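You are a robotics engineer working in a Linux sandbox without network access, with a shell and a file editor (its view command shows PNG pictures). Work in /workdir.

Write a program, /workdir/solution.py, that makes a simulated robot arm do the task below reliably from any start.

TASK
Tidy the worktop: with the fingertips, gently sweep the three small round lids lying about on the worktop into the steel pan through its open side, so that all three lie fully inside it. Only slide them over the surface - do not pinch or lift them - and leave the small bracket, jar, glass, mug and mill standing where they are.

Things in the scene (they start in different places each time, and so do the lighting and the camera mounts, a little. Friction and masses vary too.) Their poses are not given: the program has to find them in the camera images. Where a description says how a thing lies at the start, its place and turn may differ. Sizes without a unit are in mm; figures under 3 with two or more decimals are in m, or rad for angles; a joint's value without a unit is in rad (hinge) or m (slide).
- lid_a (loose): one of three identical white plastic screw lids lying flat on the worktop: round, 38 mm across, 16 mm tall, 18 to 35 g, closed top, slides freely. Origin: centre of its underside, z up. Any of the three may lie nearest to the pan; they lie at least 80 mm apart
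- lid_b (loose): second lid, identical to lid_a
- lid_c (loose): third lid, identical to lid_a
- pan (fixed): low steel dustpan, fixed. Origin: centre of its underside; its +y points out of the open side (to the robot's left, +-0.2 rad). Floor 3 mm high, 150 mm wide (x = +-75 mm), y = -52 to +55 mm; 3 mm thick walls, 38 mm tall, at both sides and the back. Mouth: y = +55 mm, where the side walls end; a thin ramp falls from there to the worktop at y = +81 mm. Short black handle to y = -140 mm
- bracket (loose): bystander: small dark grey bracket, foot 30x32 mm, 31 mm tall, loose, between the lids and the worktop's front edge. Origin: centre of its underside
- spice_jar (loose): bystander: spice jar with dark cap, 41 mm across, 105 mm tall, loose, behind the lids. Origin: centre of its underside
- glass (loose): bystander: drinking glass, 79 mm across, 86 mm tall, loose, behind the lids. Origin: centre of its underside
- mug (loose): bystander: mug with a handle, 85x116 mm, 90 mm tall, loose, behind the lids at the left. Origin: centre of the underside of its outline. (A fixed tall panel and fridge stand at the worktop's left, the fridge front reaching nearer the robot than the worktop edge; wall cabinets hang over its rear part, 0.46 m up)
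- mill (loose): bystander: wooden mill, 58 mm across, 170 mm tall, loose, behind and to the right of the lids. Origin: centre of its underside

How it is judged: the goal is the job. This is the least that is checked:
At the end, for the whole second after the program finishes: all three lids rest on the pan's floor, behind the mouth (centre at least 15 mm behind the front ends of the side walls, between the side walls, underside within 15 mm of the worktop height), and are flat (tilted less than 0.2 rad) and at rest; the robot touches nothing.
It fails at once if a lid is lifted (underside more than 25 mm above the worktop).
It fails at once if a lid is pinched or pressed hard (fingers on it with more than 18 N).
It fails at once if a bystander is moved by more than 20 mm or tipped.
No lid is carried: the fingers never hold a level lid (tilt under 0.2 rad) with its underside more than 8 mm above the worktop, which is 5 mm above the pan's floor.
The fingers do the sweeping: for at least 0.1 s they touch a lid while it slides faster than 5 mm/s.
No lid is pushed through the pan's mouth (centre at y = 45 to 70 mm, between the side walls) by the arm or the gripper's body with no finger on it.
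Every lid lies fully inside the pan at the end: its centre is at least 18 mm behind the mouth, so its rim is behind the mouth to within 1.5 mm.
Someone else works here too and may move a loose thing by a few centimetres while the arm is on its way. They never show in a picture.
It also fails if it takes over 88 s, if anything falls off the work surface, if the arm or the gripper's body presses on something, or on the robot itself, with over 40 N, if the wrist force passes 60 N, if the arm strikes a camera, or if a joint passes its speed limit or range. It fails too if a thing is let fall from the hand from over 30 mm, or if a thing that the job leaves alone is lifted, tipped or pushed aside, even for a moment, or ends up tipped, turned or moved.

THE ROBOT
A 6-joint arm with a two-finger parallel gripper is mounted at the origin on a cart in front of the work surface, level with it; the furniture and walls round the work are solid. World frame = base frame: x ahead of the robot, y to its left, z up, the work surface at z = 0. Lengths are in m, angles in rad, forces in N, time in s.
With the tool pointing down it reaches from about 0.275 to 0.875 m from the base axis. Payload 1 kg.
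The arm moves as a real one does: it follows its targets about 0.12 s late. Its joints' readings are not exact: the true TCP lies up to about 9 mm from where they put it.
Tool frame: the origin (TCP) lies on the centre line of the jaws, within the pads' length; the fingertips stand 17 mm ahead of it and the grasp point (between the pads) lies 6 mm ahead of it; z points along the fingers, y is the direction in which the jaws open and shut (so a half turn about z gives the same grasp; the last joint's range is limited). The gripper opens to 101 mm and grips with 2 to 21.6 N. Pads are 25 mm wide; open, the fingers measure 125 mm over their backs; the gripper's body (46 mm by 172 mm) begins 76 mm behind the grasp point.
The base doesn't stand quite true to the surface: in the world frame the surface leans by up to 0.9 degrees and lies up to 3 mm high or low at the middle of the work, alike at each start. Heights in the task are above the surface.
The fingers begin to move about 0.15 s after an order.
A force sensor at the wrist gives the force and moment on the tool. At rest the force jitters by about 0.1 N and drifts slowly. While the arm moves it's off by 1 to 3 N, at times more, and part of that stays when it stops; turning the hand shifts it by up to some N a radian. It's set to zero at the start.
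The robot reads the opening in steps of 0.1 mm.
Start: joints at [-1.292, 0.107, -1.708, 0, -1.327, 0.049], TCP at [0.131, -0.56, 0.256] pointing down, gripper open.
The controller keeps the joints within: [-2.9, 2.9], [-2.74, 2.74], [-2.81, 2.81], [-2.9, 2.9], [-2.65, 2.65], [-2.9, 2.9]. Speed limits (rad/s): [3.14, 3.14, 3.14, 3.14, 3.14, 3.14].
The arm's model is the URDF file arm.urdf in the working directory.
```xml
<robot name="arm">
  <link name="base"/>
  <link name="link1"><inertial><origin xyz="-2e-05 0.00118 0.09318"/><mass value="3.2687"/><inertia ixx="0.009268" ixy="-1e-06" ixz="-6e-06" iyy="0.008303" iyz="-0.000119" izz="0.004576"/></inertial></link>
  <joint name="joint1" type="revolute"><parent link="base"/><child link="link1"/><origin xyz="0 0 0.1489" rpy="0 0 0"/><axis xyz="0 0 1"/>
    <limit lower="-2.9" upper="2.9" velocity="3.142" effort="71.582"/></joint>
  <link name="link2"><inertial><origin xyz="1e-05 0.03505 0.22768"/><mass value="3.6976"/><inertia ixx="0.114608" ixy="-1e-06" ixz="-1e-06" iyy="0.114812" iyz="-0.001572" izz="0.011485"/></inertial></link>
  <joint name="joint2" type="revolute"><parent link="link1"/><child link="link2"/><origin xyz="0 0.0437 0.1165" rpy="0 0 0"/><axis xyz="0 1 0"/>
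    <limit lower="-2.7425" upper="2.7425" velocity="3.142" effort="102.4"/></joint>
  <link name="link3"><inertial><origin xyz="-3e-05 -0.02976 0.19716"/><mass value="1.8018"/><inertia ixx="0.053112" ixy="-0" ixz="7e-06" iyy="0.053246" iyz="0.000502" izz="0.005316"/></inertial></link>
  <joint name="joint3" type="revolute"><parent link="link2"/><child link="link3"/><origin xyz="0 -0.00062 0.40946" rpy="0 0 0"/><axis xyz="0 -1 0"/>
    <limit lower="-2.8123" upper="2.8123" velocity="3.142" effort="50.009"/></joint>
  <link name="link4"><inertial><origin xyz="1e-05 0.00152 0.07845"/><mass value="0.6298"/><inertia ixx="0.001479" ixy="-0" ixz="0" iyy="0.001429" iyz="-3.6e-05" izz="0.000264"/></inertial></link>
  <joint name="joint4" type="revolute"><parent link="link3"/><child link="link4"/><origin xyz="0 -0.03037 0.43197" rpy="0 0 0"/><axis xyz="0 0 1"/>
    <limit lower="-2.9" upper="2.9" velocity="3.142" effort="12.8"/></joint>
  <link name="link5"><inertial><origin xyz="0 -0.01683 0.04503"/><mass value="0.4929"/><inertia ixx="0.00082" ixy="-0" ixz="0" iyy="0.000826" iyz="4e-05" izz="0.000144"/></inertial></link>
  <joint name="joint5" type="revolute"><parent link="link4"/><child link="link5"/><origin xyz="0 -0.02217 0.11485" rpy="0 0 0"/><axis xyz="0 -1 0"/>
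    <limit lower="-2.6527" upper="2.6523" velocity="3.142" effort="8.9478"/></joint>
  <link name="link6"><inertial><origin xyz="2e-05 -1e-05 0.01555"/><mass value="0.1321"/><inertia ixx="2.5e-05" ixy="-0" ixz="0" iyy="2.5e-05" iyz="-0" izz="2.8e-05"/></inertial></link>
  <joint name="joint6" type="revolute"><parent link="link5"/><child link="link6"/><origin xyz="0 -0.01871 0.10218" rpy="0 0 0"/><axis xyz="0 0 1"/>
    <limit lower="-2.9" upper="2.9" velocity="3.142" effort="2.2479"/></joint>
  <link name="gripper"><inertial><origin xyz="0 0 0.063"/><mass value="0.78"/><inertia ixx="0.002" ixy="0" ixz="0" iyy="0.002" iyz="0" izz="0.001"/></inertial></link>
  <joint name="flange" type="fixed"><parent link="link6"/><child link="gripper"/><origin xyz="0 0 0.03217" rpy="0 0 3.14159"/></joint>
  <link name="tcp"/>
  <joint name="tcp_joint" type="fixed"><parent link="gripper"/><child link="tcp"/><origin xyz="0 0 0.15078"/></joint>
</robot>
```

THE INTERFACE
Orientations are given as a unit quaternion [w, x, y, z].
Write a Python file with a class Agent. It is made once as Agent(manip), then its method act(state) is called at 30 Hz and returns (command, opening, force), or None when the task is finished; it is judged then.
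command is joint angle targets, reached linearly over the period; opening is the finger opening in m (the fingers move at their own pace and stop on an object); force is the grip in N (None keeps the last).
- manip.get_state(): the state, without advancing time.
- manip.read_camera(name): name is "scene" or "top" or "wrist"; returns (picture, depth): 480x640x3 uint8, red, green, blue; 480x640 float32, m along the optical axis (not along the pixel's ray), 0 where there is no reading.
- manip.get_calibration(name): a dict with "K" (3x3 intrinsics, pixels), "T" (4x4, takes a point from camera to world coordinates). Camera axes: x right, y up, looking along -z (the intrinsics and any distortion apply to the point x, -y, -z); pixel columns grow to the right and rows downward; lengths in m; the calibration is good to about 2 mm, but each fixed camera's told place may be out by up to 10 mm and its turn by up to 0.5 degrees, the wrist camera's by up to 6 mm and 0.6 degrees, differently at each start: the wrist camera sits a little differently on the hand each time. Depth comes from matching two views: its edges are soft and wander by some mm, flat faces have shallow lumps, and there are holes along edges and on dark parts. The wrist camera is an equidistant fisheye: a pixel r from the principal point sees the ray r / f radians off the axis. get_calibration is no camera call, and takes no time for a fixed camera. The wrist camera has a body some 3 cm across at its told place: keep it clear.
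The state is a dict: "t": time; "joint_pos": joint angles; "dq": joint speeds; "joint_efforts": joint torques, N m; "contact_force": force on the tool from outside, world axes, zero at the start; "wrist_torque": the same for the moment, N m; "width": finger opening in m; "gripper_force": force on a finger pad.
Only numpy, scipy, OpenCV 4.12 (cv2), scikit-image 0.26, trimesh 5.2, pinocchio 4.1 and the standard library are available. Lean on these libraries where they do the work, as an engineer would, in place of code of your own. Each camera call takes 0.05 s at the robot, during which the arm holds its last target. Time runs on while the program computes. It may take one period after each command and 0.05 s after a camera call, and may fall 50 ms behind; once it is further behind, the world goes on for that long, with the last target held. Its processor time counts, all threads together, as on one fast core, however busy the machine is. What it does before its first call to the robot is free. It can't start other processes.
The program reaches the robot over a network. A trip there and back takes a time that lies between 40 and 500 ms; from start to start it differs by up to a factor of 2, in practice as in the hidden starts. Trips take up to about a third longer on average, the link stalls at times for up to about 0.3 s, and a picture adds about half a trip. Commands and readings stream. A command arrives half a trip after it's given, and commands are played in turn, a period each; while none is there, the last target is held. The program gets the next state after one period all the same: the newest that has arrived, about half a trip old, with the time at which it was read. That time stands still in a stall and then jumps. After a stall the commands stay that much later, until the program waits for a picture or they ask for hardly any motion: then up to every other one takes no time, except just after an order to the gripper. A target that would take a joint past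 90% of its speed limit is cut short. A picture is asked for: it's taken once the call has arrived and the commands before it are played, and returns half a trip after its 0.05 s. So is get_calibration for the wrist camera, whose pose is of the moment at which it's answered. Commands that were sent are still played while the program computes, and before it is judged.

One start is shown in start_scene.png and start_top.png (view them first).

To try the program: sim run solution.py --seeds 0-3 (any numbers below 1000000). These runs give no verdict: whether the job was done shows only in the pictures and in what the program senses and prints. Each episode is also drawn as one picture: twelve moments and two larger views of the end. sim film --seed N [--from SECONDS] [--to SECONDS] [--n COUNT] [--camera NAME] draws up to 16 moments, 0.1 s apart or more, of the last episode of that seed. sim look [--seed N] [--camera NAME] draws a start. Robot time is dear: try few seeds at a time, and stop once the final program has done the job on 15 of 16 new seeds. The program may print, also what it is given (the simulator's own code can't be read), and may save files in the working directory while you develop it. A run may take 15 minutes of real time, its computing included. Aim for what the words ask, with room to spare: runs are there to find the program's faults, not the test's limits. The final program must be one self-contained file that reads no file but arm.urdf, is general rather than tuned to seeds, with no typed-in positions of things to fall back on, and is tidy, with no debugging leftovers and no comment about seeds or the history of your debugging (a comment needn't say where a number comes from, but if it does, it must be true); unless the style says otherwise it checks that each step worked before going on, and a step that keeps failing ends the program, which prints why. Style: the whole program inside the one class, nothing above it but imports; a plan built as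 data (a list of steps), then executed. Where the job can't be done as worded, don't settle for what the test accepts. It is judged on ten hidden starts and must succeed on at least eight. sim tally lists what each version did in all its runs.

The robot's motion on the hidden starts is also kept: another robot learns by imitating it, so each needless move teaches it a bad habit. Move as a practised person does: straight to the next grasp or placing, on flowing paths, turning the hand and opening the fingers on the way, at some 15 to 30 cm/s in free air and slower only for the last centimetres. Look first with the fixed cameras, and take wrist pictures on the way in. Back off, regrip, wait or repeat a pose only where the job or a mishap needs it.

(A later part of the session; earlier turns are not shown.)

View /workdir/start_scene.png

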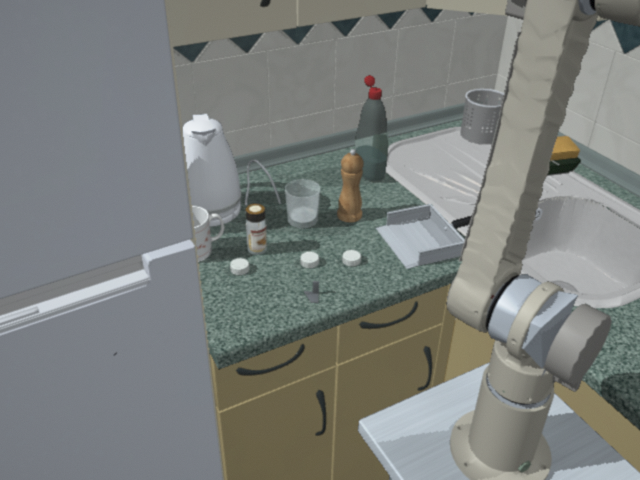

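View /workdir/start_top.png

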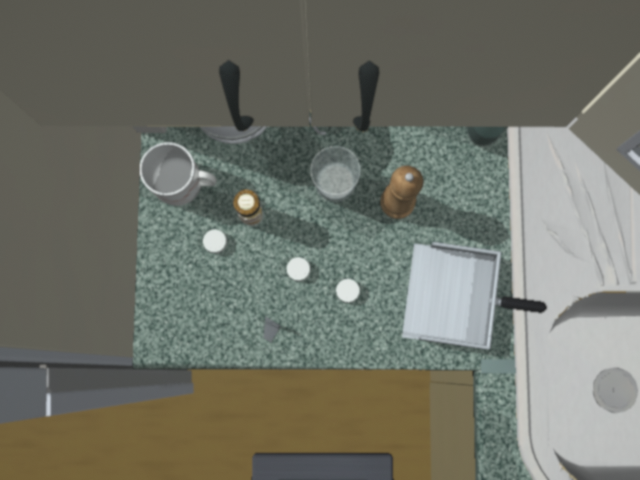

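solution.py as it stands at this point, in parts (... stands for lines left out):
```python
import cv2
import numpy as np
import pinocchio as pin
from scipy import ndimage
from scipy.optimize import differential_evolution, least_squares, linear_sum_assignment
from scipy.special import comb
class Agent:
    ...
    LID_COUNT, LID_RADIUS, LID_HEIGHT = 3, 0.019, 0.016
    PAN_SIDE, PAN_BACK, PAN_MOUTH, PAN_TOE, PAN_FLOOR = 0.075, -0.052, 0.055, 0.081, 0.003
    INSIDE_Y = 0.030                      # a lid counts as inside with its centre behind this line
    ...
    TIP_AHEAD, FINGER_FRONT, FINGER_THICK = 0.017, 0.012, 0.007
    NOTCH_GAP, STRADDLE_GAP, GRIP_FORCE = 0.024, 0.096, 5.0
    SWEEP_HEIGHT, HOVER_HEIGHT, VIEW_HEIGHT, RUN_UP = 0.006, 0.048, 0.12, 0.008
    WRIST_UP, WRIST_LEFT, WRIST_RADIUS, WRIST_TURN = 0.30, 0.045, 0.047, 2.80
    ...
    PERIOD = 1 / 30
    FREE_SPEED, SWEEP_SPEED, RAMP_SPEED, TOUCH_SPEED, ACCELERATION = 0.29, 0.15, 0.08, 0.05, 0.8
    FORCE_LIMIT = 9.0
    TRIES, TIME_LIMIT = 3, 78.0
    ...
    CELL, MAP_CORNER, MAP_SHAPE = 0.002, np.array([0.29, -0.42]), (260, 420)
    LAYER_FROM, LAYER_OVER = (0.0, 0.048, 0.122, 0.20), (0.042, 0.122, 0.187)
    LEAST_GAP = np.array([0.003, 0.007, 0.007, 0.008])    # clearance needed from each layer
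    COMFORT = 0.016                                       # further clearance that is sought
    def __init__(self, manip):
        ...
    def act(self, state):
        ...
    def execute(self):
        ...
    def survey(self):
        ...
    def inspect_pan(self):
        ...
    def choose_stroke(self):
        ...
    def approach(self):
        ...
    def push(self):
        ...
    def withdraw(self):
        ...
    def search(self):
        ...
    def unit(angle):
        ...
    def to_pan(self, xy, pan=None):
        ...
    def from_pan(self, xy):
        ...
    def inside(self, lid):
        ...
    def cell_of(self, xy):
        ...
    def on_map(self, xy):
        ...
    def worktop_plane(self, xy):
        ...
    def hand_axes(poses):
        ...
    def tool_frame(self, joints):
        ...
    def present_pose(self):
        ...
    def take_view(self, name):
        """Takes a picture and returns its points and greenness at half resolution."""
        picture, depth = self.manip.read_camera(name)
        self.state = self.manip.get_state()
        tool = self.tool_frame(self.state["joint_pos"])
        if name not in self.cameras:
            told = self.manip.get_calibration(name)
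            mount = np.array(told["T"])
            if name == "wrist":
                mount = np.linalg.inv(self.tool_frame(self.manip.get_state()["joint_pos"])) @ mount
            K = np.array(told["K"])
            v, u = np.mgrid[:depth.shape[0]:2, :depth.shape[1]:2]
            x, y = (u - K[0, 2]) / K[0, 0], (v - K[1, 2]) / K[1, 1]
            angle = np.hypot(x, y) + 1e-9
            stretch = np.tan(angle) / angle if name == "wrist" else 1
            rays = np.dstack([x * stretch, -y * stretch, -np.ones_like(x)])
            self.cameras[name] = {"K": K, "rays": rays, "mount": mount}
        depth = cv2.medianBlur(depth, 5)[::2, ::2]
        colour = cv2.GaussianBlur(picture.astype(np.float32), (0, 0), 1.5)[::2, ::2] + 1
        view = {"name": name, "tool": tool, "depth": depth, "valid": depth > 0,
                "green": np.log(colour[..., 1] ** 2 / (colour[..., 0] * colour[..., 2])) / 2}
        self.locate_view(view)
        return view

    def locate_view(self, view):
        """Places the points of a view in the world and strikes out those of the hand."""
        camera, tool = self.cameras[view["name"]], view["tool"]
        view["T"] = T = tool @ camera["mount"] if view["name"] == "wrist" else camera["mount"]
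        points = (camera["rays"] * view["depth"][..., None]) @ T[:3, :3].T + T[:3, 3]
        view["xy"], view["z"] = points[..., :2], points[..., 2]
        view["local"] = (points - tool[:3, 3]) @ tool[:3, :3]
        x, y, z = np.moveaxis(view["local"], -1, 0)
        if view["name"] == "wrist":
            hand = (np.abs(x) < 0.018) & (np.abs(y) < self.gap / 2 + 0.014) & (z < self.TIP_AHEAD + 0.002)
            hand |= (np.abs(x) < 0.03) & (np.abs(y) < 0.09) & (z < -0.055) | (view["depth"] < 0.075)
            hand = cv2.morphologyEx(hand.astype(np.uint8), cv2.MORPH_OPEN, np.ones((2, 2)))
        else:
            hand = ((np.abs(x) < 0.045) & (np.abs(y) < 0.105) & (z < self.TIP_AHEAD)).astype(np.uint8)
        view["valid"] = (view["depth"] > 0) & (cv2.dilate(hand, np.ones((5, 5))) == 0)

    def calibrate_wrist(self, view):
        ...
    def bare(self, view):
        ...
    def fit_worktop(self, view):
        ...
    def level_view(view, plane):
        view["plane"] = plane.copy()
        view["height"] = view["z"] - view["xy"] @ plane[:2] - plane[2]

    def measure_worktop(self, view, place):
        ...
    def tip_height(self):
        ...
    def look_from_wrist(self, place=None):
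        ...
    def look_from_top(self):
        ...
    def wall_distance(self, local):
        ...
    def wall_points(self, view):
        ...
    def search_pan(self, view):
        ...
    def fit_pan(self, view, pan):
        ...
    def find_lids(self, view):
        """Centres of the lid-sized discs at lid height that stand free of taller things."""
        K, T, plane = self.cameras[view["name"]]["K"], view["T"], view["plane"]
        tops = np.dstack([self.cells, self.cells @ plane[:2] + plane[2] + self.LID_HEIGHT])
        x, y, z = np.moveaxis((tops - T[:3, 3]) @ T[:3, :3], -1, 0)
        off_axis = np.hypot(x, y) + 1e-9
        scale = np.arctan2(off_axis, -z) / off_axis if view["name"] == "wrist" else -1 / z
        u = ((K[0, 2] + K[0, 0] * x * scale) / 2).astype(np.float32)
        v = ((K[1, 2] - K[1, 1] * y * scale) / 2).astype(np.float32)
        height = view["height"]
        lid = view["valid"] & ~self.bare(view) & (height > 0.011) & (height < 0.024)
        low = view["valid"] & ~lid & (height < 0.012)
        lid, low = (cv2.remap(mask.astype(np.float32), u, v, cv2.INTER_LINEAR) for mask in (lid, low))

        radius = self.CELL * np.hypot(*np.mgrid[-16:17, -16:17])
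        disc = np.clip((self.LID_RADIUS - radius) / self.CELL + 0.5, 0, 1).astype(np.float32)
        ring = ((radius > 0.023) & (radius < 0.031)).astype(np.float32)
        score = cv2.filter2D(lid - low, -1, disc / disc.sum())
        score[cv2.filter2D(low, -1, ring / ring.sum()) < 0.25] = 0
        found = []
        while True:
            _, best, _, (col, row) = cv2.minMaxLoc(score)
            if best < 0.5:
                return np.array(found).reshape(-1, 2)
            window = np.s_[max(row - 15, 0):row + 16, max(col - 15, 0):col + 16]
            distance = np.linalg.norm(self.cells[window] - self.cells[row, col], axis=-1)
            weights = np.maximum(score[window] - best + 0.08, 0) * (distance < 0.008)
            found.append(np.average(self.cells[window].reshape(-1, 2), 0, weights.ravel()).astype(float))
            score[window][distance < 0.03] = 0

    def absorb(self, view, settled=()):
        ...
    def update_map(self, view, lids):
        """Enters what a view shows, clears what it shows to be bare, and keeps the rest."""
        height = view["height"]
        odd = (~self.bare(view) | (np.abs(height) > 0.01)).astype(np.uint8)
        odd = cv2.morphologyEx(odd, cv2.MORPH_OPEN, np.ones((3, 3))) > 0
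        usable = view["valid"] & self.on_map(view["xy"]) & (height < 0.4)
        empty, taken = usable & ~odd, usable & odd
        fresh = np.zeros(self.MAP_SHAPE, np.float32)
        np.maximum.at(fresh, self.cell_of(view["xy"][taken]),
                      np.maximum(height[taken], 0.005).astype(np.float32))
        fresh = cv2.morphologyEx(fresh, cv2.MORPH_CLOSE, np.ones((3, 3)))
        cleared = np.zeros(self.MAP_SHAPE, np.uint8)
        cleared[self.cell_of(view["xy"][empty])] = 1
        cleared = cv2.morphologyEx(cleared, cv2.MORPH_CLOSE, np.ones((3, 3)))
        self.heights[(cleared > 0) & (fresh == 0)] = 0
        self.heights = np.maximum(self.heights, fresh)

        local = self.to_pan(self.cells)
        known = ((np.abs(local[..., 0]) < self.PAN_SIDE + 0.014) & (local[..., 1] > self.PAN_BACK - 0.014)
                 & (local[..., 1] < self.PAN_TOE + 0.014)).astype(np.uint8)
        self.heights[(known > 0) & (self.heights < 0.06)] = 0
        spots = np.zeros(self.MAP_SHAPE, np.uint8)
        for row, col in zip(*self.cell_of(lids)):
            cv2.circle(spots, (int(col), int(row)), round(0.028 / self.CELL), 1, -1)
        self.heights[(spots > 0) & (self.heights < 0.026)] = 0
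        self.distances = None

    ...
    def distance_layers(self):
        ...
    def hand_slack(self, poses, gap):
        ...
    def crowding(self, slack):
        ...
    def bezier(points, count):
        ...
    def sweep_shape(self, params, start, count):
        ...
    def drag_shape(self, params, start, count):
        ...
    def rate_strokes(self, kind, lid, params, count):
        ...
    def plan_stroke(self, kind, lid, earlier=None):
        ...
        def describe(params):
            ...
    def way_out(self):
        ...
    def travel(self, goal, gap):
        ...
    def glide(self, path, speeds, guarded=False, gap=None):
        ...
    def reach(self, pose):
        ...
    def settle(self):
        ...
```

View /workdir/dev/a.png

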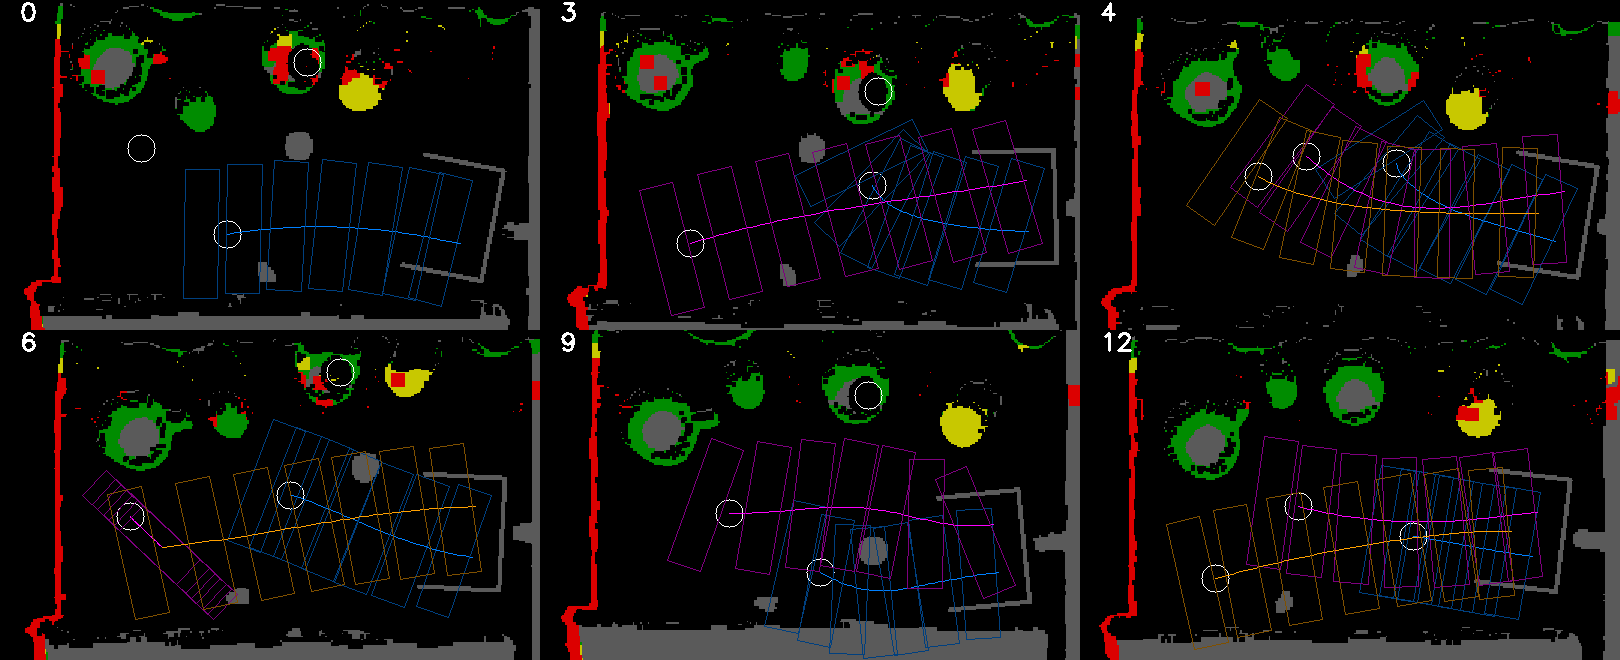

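```bash
cd /workdir; python3 - <<'E'
s=open('solution.py').read()
def rep(a,b):
    global s
    assert s.count(a)==1,a
    s=s.replace(a,b)
rep('''        lid = view["valid"] & ~self.bare(view) & (height > 0.011) & (height < 0.024)
        low = view["valid"] & ~lid & (height < 0.012)
        lid, low = (cv2.remap(mask.astype(np.float32), u, v, cv2.INTER_LINEAR) for mask in (lid, low))
''','''        tall = cv2.morphologyEx((height > 0.03).astype(np.uint8), cv2.MORPH_CLOSE, np.ones((3, 3)))
        for outline in cv2.findContours(tall, cv2.RETR_CCOMP, cv2.CHAIN_APPROX_SIMPLE)[0]:
            if view["name"] == "top" and cv2.contourArea(outline) < 2500:     # the inside of a cup
                cv2.drawContours(tall, [outline], 0, 1, -1)
        floor = view["valid"] & (tall == 0)
        rim = 0.012 if view["name"] == "wrist" else 0.005     # seen from afar, edges slope away
        lid = floor & ~self.bare(view) & (height > rim) & (height < 0.025)
        low = floor & ~lid & (height < 0.012)
        lid, low, level = (cv2.remap(image.astype(np.float32), u, v, cv2.INTER_LINEAR)
                           for image in (lid, low, height * lid))
''')
rep('''        score[cv2.filter2D(low, -1, ring / ring.sum()) < 0.25] = 0
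''','''        score[cv2.filter2D(low, -1, ring / ring.sum()) < 0.25] = 0
        score[cv2.blur(level, (11, 11)) <= 0.011 * cv2.blur(lid, (11, 11))] = 0
''')
rep('''        usable = view["valid"] & self.on_map(view["xy"]) & (height < 0.4)
        empty, taken = usable & ~odd, usable & odd
        fresh = np.zeros(self.MAP_SHAPE, np.float32)
        np.maximum.at(fresh, self.cell_of(view["xy"][taken]),
                      np.maximum(height[taken], 0.005).astype(np.float32))
''','''        # Pixels on a cliff in the depth are unreliable; the drop past the worktop's edge is marked
        # where its rays cross the worktop's plane.
        cliff = cv2.morphologyEx(view["depth"], cv2.MORPH_GRADIENT, np.ones((3, 3))) > 0.11
        eye, drop = view["T"][:3, 3].astype(np.float32), np.maximum(-height, 0)[..., None]
        xy = view["xy"] + (eye[:2] - view["xy"]) * (drop / (drop + eye[2]))
        usable = view["valid"] & ~cliff & self.on_map(xy) & (height < 0.4)
        empty, taken = usable & ~odd, usable & odd
        fresh = np.zeros(self.MAP_SHAPE, np.float32)
        np.maximum.at(fresh, self.cell_of(xy[taken]), np.maximum(height[taken], 0.005))
''')
rep('self.cell_of(view["xy"][empty])','self.cell_of(xy[empty])')
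rep('rays = np.dstack([x * stretch, -y * stretch, -np.ones_like(x)])','rays = np.dstack([x * stretch, -y * stretch, -np.ones_like(x)]).astype(np.float32)')
rep('''        points = (camera["rays"] * view["depth"][..., None]) @ T[:3, :3].T + T[:3, 3]
''','''        points = cv2.transform(camera["rays"] * view["depth"][..., None], T[:3])
''')
rep('(points - tool[:3, 3]) @ tool[:3, :3]','cv2.transform(points, np.linalg.inv(tool)[:3])')
rep('view["z"] - view["xy"] @ plane[:2] - plane[2]','view["z"] - cv2.transform(view["xy"], plane[None])')
rep('''        tops = np.dstack([self.cells, self.cells @ plane[:2] + plane[2] + self.LID_HEIGHT])
        x, y, z = np.moveaxis((tops - T[:3, 3]) @ T[:3, :3], -1, 0)
''','''        to_tops = np.array([(1, 0, 0), (0, 1, 0), plane + (0, 0, self.LID_HEIGHT), (0, 0, 1)])
        x, y, z = cv2.split(cv2.transform(self.cells, np.linalg.inv(T)[:3] @ to_tops))
''')
rep('''        u = ((K[0, 2] + K[0, 0] * x * scale) / 2).astype(np.float32)
        v = ((K[1, 2] - K[1, 1] * y * scale) / 2).astype(np.float32)
''','''        u, v = (K[0, 2] + K[0, 0] * x * scale) / 2, (K[1, 2] - K[1, 1] * y * scale) / 2
''')
rep('{"K": K, "rays"','{"K": K.astype(np.float32), "rays"')
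open('solution.py','w').write(s)
E
export OMP_NUM_THREADS=1 OPENBLAS_NUM_THREADS=1; python3 -m cProfile -s tottime dev/off.py > dev/o.txt; grep -n ncalls dev/o.txt; head -135 dev/o.txt
```

View /workdir/dev/a.png

View /workdir/dev/b.png

```text
106:   ncalls  tottime  percall  cumtime  percall filename:lineno(function)
0 None [ 0.492 -0.213 -0.203] [ 0.587 -0.006  0.47   0.089  0.584  0.2  ] 0.430
    sweep 1 slack 12.8 cost 0.67 t 0.89 [-1.525 -0.056  0.323  0.408  0.036 -0.034 -0.016 -0.056 -0.167  0.056  0.003  0.   ]
    drag 0 slack 4.4 cost 0.72 t 0.93 [-3.807  0.046]
    sweep 0 slack 13.2 cost 0.42 t 0.26 [-1.996  0.073  0.323  0.123  0.011  0.034 -0.016  0.331 -0.236  0.054  0.001  0.011]
    no clear way to any lid
1 None [ 0.482 -0.157  0.171] [ 0.5    0.234  0.467 -0.016  0.568  0.01 ] 0.262
    sweep 1 slack 11.8 cost -0.07 t 0.26 [-1.432  0.11   0.234  0.38   0.019  0.034 -0.016 -0.254 -0.145  0.032  0.002  0.   ]
    sweep 2 slack 1.0 cost 1.73 t 0.36 [-2.594 -0.159  0.414  0.337 -0.147 -0.033 -0.016 -0.133  0.081 -0.144  0.279  0.004]
    sweep 0 slack 8.8 cost 3.09 t 0.15 [-1.641 -0.106  0.449  0.319  0.007  0.     0.014  0.159  0.139 -0.046  0.197  0.004]
2 None [ 0.546 -0.228 -0.163] [ 0.457  0.186  0.508  0.009  0.483 -0.053] 0.345
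    sweep 2 slack 8.2 cost 0.13 t 0.40 [-1.127  0.123  0.308  0.171 -0.027  0.034 -0.016 -0.002 -0.353  0.345  0.001  0.   ]
    sweep 1 slack 13.8 cost 0.31 t 0.36 [-1.287 -0.013  0.356  0.135 -0.027 -0.033 -0.016 -0.204  0.092 -0.016  0.002  0.   ]
    sweep 0 slack 13.4 cost 2.97 t 0.26 [-1.211  0.096  0.225  0.249  0.002  0.     0.012 -0.063 -0.131  0.276  0.054  0.001]
3 None [ 0.506 -0.243  0.031] [ 0.457  0.191  0.533 -0.053  0.582  0.031] 0.303
    sweep 1 slack 12.5 cost 0.42 t 0.28 [-2.561  0.027  0.176  0.356  0.026 -0.034 -0.016 -0.058  0.022 -0.293  0.004  0.001]
    sweep 0 slack 12.4 cost 1.72 t 0.59 [-1.324  0.165  0.325  0.253  0.021  0.034 -0.016 -0.029  0.118  0.109  0.098  0.001]
    drag 2 slack 14.0 cost 0.41 t 0.39 [-2.924  0.067]
    sweep 2 slack 14.0 cost 1.83 t 0.24 [-1.801 -0.035  0.285  0.289  0.005 -0.     0.012  0.215 -0.103 -0.009  0.002  0.   ]
4 None [ 0.496 -0.233 -0.179] [ 0.546  0.153  0.574  0.089  0.563 -0.031] 0.354
    sweep 2 slack 4.8 cost 1.32 t 0.28 [-2.705 -0.004  0.236  0.39  -0.032 -0.034 -0.016  0.123 -0.038 -0.17   0.039  0.116]
    sweep 1 slack 11.5 cost 1.42 t 0.31 [-2.388  0.217  0.239  0.215  0.202  0.032 -0.016  0.106 -0.185  0.214  0.001  0.002]
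    sweep 0 slack 12.2 cost 2.88 t 0.28 [-2.038  0.179  0.287  0.281  0.006 -0.001  0.014 -0.132  0.057 -0.022  0.002  0.001]
5 None [ 0.53  -0.219 -0.085] [ 0.483  0.018  0.557  0.12   0.525 -0.075] 0.273
    sweep 2 slack 6.0 cost 0.14 t 0.34 [-1.687 -0.041  0.495  0.306  0.011 -0.033 -0.016  0.419  0.004 -0.085  0.003  0.007]
    sweep 0 slack 12.0 cost 0.61 t 0.42 [-1.38   0.164  0.325  0.255 -0.     0.02  -0.016  0.073 -0.225  0.224  0.002  0.002]
    sweep 1 slack 5.8 cost 4.45 t 0.48 [-2.198  0.062  0.34   0.322  0.003 -0.007  0.016 -0.263 -0.073  0.095  0.27   0.08 ]
6 None [ 0.513 -0.225 -0.055] [ 0.56   0.002  0.532  0.219  0.597 -0.093] 0.328
    sweep 2 slack 9.2 cost 0.18 t 0.27 [-2.347  0.055  0.322  0.29   0.063  0.034 -0.016  0.131 -0.017 -0.028  0.063  0.023]
    sweep 0 slack 14.8 cost 0.30 t 0.28 [-2.026 -0.099  0.329  0.36  -0.016 -0.034 -0.016  0.068  0.041 -0.159  0.01   0.   ]
    drag 1 slack 10.0 cost 0.45 t 0.39 [-2.332  0.06 ]
    sweep 1 slack 11.6 cost 2.79 t 0.20 [-1.524  0.056  0.386  0.2    0.009 -0.     0.012  0.056 -0.025  0.006  0.043  0.002]
7 None [ 0.513 -0.218 -0.125] [ 0.477 -0.053  0.555 -0.006  0.499  0.153] 0.268
    sweep 0 slack 14.3 cost -0.01 t 0.29 [-1.099  0.135  0.446  0.276 -0.004  0.034 -0.016 -0.104 -0.159  0.206  0.     0.   ]
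    sweep 1 slack 7.6 cost 1.04 t 0.51 [-2.604  0.016  0.332  0.255 -0.077 -0.034 -0.016 -0.107 -0.128 -0.127  0.262  0.   ]
    sweep 2 slack 26.0 cost 2.50 t 0.40 [-1.578  0.05   0.333  0.261 -0.003  0.     0.012  0.059 -0.146  0.081  0.001  0.001]
8 None [ 0.484 -0.229  0.118] [ 0.497  0.18   0.479  0.005  0.534 -0.076] 0.252
    sweep 2 slack 8.0 cost 0.42 t 0.27 [-2.093 -0.018  0.362  0.141  0.001  0.033 -0.016  0.414  0.021  0.064  0.018  0.085]
    sweep 1 slack 15.2 cost 0.28 t 0.27 [-1.751 -0.095  0.22   0.333 -0.002 -0.033 -0.016  0.069  0.08  -0.109  0.003  0.   ]
    sweep 0 slack 15.0 cost 2.85 t 0.18 [-1.545 -0.085  0.406  0.194  0.015  0.     0.013 -0.096  0.137 -0.093  0.074  0.001]
9 None [ 0.49  -0.201  0.103] [ 0.538  0.138  0.457  0.019  0.485 -0.052] 0.259
    sweep 2 slack 9.4 cost -0.24 t 0.27 [-1.238  0.08   0.151  0.269 -0.016  0.034 -0.016 -0.012  0.063  0.154  0.004  0.   ]
    sweep 1 slack 13.8 cost 0.16 t 0.28 [-1.592 -0.018  0.125  0.488 -0.008 -0.034 -0.016 -0.016  0.072 -0.14   0.002  0.001]
    sweep 0 slack 13.6 cost 2.47 t 0.27 [-1.902 -0.08   0.324  0.218 -0.028  0.     0.012 -0.235  0.088 -0.153  0.001  0.   ]
10 None [ 0.507 -0.212 -0.155] [ 0.552  0.207  0.491  0.069  0.474 -0.055] 0.305
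    sweep 2 slack 14.6 cost -0.07 t 0.30 [-1.205  0.083  0.22   0.23  -0.     0.034 -0.016 -0.012 -0.281  0.256  0.001  0.   ]
    sweep 1 slack 13.4 cost 0.52 t 0.40 [-1.583 -0.04   0.427  0.231  0.001 -0.033 -0.016 -0.111 -0.123  0.056  0.01   0.   ]
    sweep 0 slack 10.0 cost 3.51 t 0.31 [-2.451  0.071  0.301  0.117 -0.062 -0.001  0.014  0.117 -0.347  0.041  0.228  0.   ]
11 None [ 0.46  -0.215 -0.189] [ 0.444 -0.036  0.452  0.106  0.505  0.016] 0.310
    sweep 0 slack 15.0 cost 0.02 t 0.41 [-1.277  0.051  0.228  0.161 -0.035  0.034 -0.016 -0.075 -0.212  0.265  0.     0.002]
    sweep 2 slack 12.0 cost 0.44 t 0.42 [-1.849 -0.124  0.336  0.398  0.038 -0.034 -0.016  0.3    0.003  0.069  0.     0.003]
    sweep 1 slack 15.0 cost 2.21 t 0.23 [-1.517  0.089  0.338  0.282 -0.006  0.     0.013 -0.013 -0.118  0.149  0.001  0.001]
12 None [ 0.515 -0.2   -0.129] [ 0.546  0.101  0.45   0.209  0.508 -0.053] 0.270
    sweep 2 slack 13.6 cost -0.30 t 0.28 [-1.652 -0.012  0.309  0.22  -0.001 -0.034 -0.016 -0.111  0.117 -0.072  0.005  0.002]
    sweep 0 slack 12.0 cost 0.94 t 0.29 [-1.658  0.181  0.393  0.281  0.041  0.025 -0.016  0.017  0.029  0.157  0.001  0.001]
    sweep 1 slack 13.0 cost 3.08 t 0.20 [-1.276  0.112  0.17   0.259 -0.012 -0.004  0.016 -0.153 -0.047  0.07   0.112  0.002]
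13 None [ 0.494 -0.199 -0.074] [ 0.471 -0.061  0.489  0.178  0.545  0.045] 0.265
    sweep 0 slack 14.6 cost -0.36 t 0.29 [-1.74  -0.04   0.086  0.434  0.016 -0.034 -0.016  0.036 -0.127 -0.018  0.002  0.   ]
    sweep 2 slack 10.4 cost 0.56 t 0.28 [-2.22   0.069  0.263  0.332  0.039  0.033 -0.016  0.409 -0.409  0.044  0.004  0.003]
    sweep 1 slack 15.0 cost 2.55 t 0.21 [-1.559  0.088  0.262  0.22  -0.003 -0.     0.013  0.018  0.006  0.016  0.009  0.002]
14 None [ 0.501 -0.22   0.173] [ 0.514 -0.077  0.463  0.139  0.527  0.069] 0.263
    sweep 0 slack 15.1 cost -0.21 t 0.40 [-1.822 -0.106  0.207  0.238  0.002 -0.034 -0.016 -0.033  0.268 -0.244  0.     0.   ]
    sweep 2 slack 11.0 cost 1.02 t 0.43 [-2.31   0.018  0.21   0.246  0.009  0.032 -0.016 -0.16  -0.063  0.042  0.001  0.   ]
    sweep 1 slack 15.0 cost 2.45 t 0.43 [-1.377 -0.012  0.306  0.192  0.005 -0.001  0.013 -0.094  0.135 -0.083  0.005  0.001]
15 None [ 0.497 -0.214 -0.173] [ 0.552  0.195  0.541  0.045  0.57  -0.045] 0.420
    sweep 2 slack 11.0 cost 0.54 t 0.49 [-2.437 -0.115  0.26   0.335 -0.047 -0.034 -0.016 -0.068  0.06  -0.142  0.139  0.027]
    sweep 1 slack 13.3 cost 0.43 t 0.47 [-1.704  0.038  0.371  0.214 -0.016  0.034 -0.016  0.16  -0.121  0.181  0.001  0.001]
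    sweep 0 slack 14.1 cost 3.02 t 0.46 [-2.168  0.071  0.118  0.417  0.017 -0.     0.012 -0.081 -0.158 -0.031  0.061  0.001]
16 None [ 0.515 -0.235 -0.065] [ 0.566 -0.07   0.507  0.178  0.513  0.002] 0.473
    sweep 0 slack 12.6 cost 0.16 t 0.37 [-2.489 -0.047  0.307  0.178 -0.014 -0.033 -0.016  0.168  0.033 -0.226  0.006  0.001]
    sweep 2 slack 12.0 cost 0.57 t 0.29 [-1.758  0.145  0.168  0.155  0.064  0.023 -0.016  0.22  -0.182  0.164  0.001  0.001]
    sweep 1 slack 16.0 cost 3.19 t 0.23 [-1.497 -0.001  0.287  0.193  0.008 -0.005  0.016 -0.055 -0.067  0.021  0.098  0.001]
17 None [ 0.501 -0.219 -0.056] [ 0.499  0.022  0.472 -0.053  0.462  0.174] 0.318
    sweep 1 slack 9.0 cost -0.16 t 0.27 [-1.558 -0.018  0.416  0.189  0.    -0.033 -0.016 -0.063  0.018 -0.011  0.001  0.002]
    sweep 0 slack 11.9 cost 0.56 t 0.27 [-1.715  0.148  0.174  0.158  0.057  0.028 -0.016  0.246 -0.142  0.17   0.     0.006]
    sweep 2 slack 15.0 cost 2.72 t 0.32 [-1.545  0.048  0.249  0.139 -0.009 -0.003  0.016  0.121 -0.129  0.126  0.01   0.   ]
18 None [ 0.513 -0.225 -0.157] [ 0.523  0.083  0.556  0.196  0.577 -0.101] 0.332
    sweep 0 slack 14.0 cost 0.71 t 0.59 [-1.676 -0.04   0.175  0.201  0.006 -0.034 -0.015  0.032 -0.049 -0.013  0.001  0.001]
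    sweep 1 slack 6.0 cost 2.26 t 0.58 [-2.27   0.128  0.219  0.164  0.028  0.033 -0.016  0.064 -0.183  0.021  0.114  0.045]
    drag 2 slack 13.1 cost 0.26 t 0.47 [-2.881  0.039]
    sweep 2 slack 12.7 cost 1.02 t 0.29 [-1.927 -0.024  0.301  0.167 -0.004  0.     0.013  0.23  -0.024  0.002  0.002  0.   ]
19 None [ 0.545 -0.208 -0.166] [ 0.473 -0.01   0.539  0.149  0.548  0.082] 0.314
    sweep 0 slack 13.8 cost 0.22 t 0.27 [-1.14  -0.059  0.42   0.47   0.016 -0.033 -0.016 -0.088 -0.12   0.051  0.002  0.   ]
    sweep 2 slack 6.0 cost 1.38 t 0.28 [-2.189  0.082  0.224  0.153 -0.089  0.034 -0.016  0.016 -0.294  0.228  0.051  0.048]
    sweep 1 slack 1.0 cost 4.16 t 0.29 [-2.503  0.069  0.263  0.279 -0.007 -0.002  0.015  0.011 -0.395  0.136  0.28   0.006]
20 None [ 0.508 -0.224 -0.004] [ 0.577  0.04   0.503 -0.07   0.525  0.107] 0.329
    sweep 1 slack 13.4 cost -0.24 t 0.26 [-1.664 -0.02   0.138  0.389 -0.027 -0.034 -0.016 -0.121  0.191 -0.165  0.002  0.001]
    sweep 2 slack 4.8 cost 1.29 t 0.53 [-1.979  0.025  0.239  0.12  -0.054  0.034 -0.016  0.19  -0.262  0.13   0.087  0.004]
    drag 0 slack 7.2 cost 0.79 t 0.43 [-3.945  0.084]
    sweep 0 slack 8.4 cost 2.37 t 0.27 [-1.754  0.017  0.313  0.277 -0.005 -0.001  0.013 -0.054 -0.039 -0.04   0.003  0.002]
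21 None [ 0.527 -0.197 -0.171] [ 0.466 -0.033  0.524  0.011  0.589  0.128] 0.393
    sweep 0 slack 12.5 cost 0.03 t 0.50 [-1.147 -0.126  0.428  0.367  0.015 -0.033 -0.016 -0.185 -0.222  0.161  0.002  0.004]
    sweep 1 slack 12.0 cost 0.35 t 0.49 [-1.921  0.16   0.3    0.177 -0.002  0.033 -0.016  0.405 -0.405  0.171  0.008  0.002]
    sweep 2 slack 2.0 cost 3.86 t 0.47 [-2.261  0.164  0.338  0.351  0.035 -0.     0.014  0.368 -0.085  0.036  0.113  0.119]
22 None [ 0.482 -0.204  0.05 ] [ 0.495  0.159  0.479  0.001  0.497 -0.067] 0.389
    sweep 2 slack 5.7 cost -0.10 t 0.26 [-1.845  0.011  0.262  0.22  -0.025  0.034 -0.016 -0.14  -0.27   0.149  0.015  0.001]
    sweep 1 slack 13.6 cost 0.09 t 0.26 [-1.672 -0.069  0.366  0.18   0.003 -0.034 -0.016 -0.035  0.121 -0.098  0.001  0.003]
    sweep 0 slack 14.6 cost 2.44 t 0.22 [-1.657 -0.054  0.271  0.284  0.009  0.     0.012  0.066  0.007 -0.008  0.001  0.   ]
23 None [ 0.51  -0.239 -0.159] [ 0.515  0.133  0.526 -0.019  0.574 -0.096] 0.317
    sweep 1 slack 10.0 cost 0.32 t 0.55 [-1.742 -0.04   0.429  0.205  0.027 -0.034 -0.016  0.242  0.025 -0.022  0.003  0.   ]
    sweep 0 slack 12.0 cost 1.30 t 0.67 [-1.771  0.126  0.178  0.167  0.104  0.034 -0.016  0.21  -0.136  0.172  0.     0.001]
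    no clear way to any lid
         3523692 function calls (3501606 primitive calls) in 38.710 seconds

   Ordered by: internal time

   ncalls  tottime  percall  cumtime  percall filename:lineno(function)
      216    5.761    0.027    5.761    0.027 {filter2D}
     3162    5.144    0.002   11.705    0.004 solution.py:523(hand_slack)
     3162    2.580    0.001   23.551    0.007 solution.py:598(rate_strokes)
     6572    2.568    0.000    3.952    0.001 solution.py:245(cell_of)
    83814    2.546    0.000    2.546    0.000 {method 'reduce' of 'numpy.ufunc' objects}
   178680    1.374    0.000    1.439    0.000 _differentialevolution.py:1841(_select_samples)
     3010    1.036    0.000    4.802    0.002 solution.py:552(sweep_shape)
    17386    0.913    0.000    1.081    0.000 _methods.py:98(_clip)
    12648    0.782    0.000    0.782    0.000 solution.py:536(<genexpr>)
     3687    0.778    0.000    1.358    0.000 solution.py:261(hand_axes)
     6172    0.737    0.000    1.761    0.000 {built-in method builtins.sum}
    33264    0.702    0.000    0.757    0.000 shape_base.py:380(stack)
     2978    0.560    0.000   26.560    0.009 _differentialevolution.py:1544(__next__)
    18343    0.524    0.000    0.524    0.000 {method 'astype' of 'numpy.ndarray' objects}
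     3162    0.517    0.000    1.257    0.000 solution.py:540(crowding)
    13600    0.515    0.000    0.551    0.000 solution.py:231(to_pan)
     6196    0.492    0.000    0.591    0.000 _shape_base_impl.py:676(dstack)
     9182    0.459    0.000    1.037    0.000 solution.py:545(bezier)
    19691    0.443    0.000    1.658    0.000 _linalg.py:2623(norm)
     1116    0.414    0.000    0.510    0.000 solution.py:388(wall_distance)
     2978    0.405    0.000    2.288    0.001 _differentialevolution.py:1712(_mutate_many)
    15354    0.403    0.000    0.775    0.000 solution.py:227(unit)
       24    0.349    0.015    0.349    0.015 {GaussianBlur}
     6044    0.289    0.000    0.372    0.000 _index_tricks_impl.py:344(__getitem__)
    76874    0.255    0.000    0.255    0.000 {built-in method numpy.array}
    93/89    0.244    0.003    0.253    0.003 {built-in method _imp.create_dynamic}
     9182    0.226    0.000    0.238    0.000 _basic.py:2682(comb)
     9206    0.224    0.000    0.322    0.000 function_base.py:26(linspace)
     9030    0.198    0.000    0.211    0.000 _function_base_impl.py:1391(diff)
```

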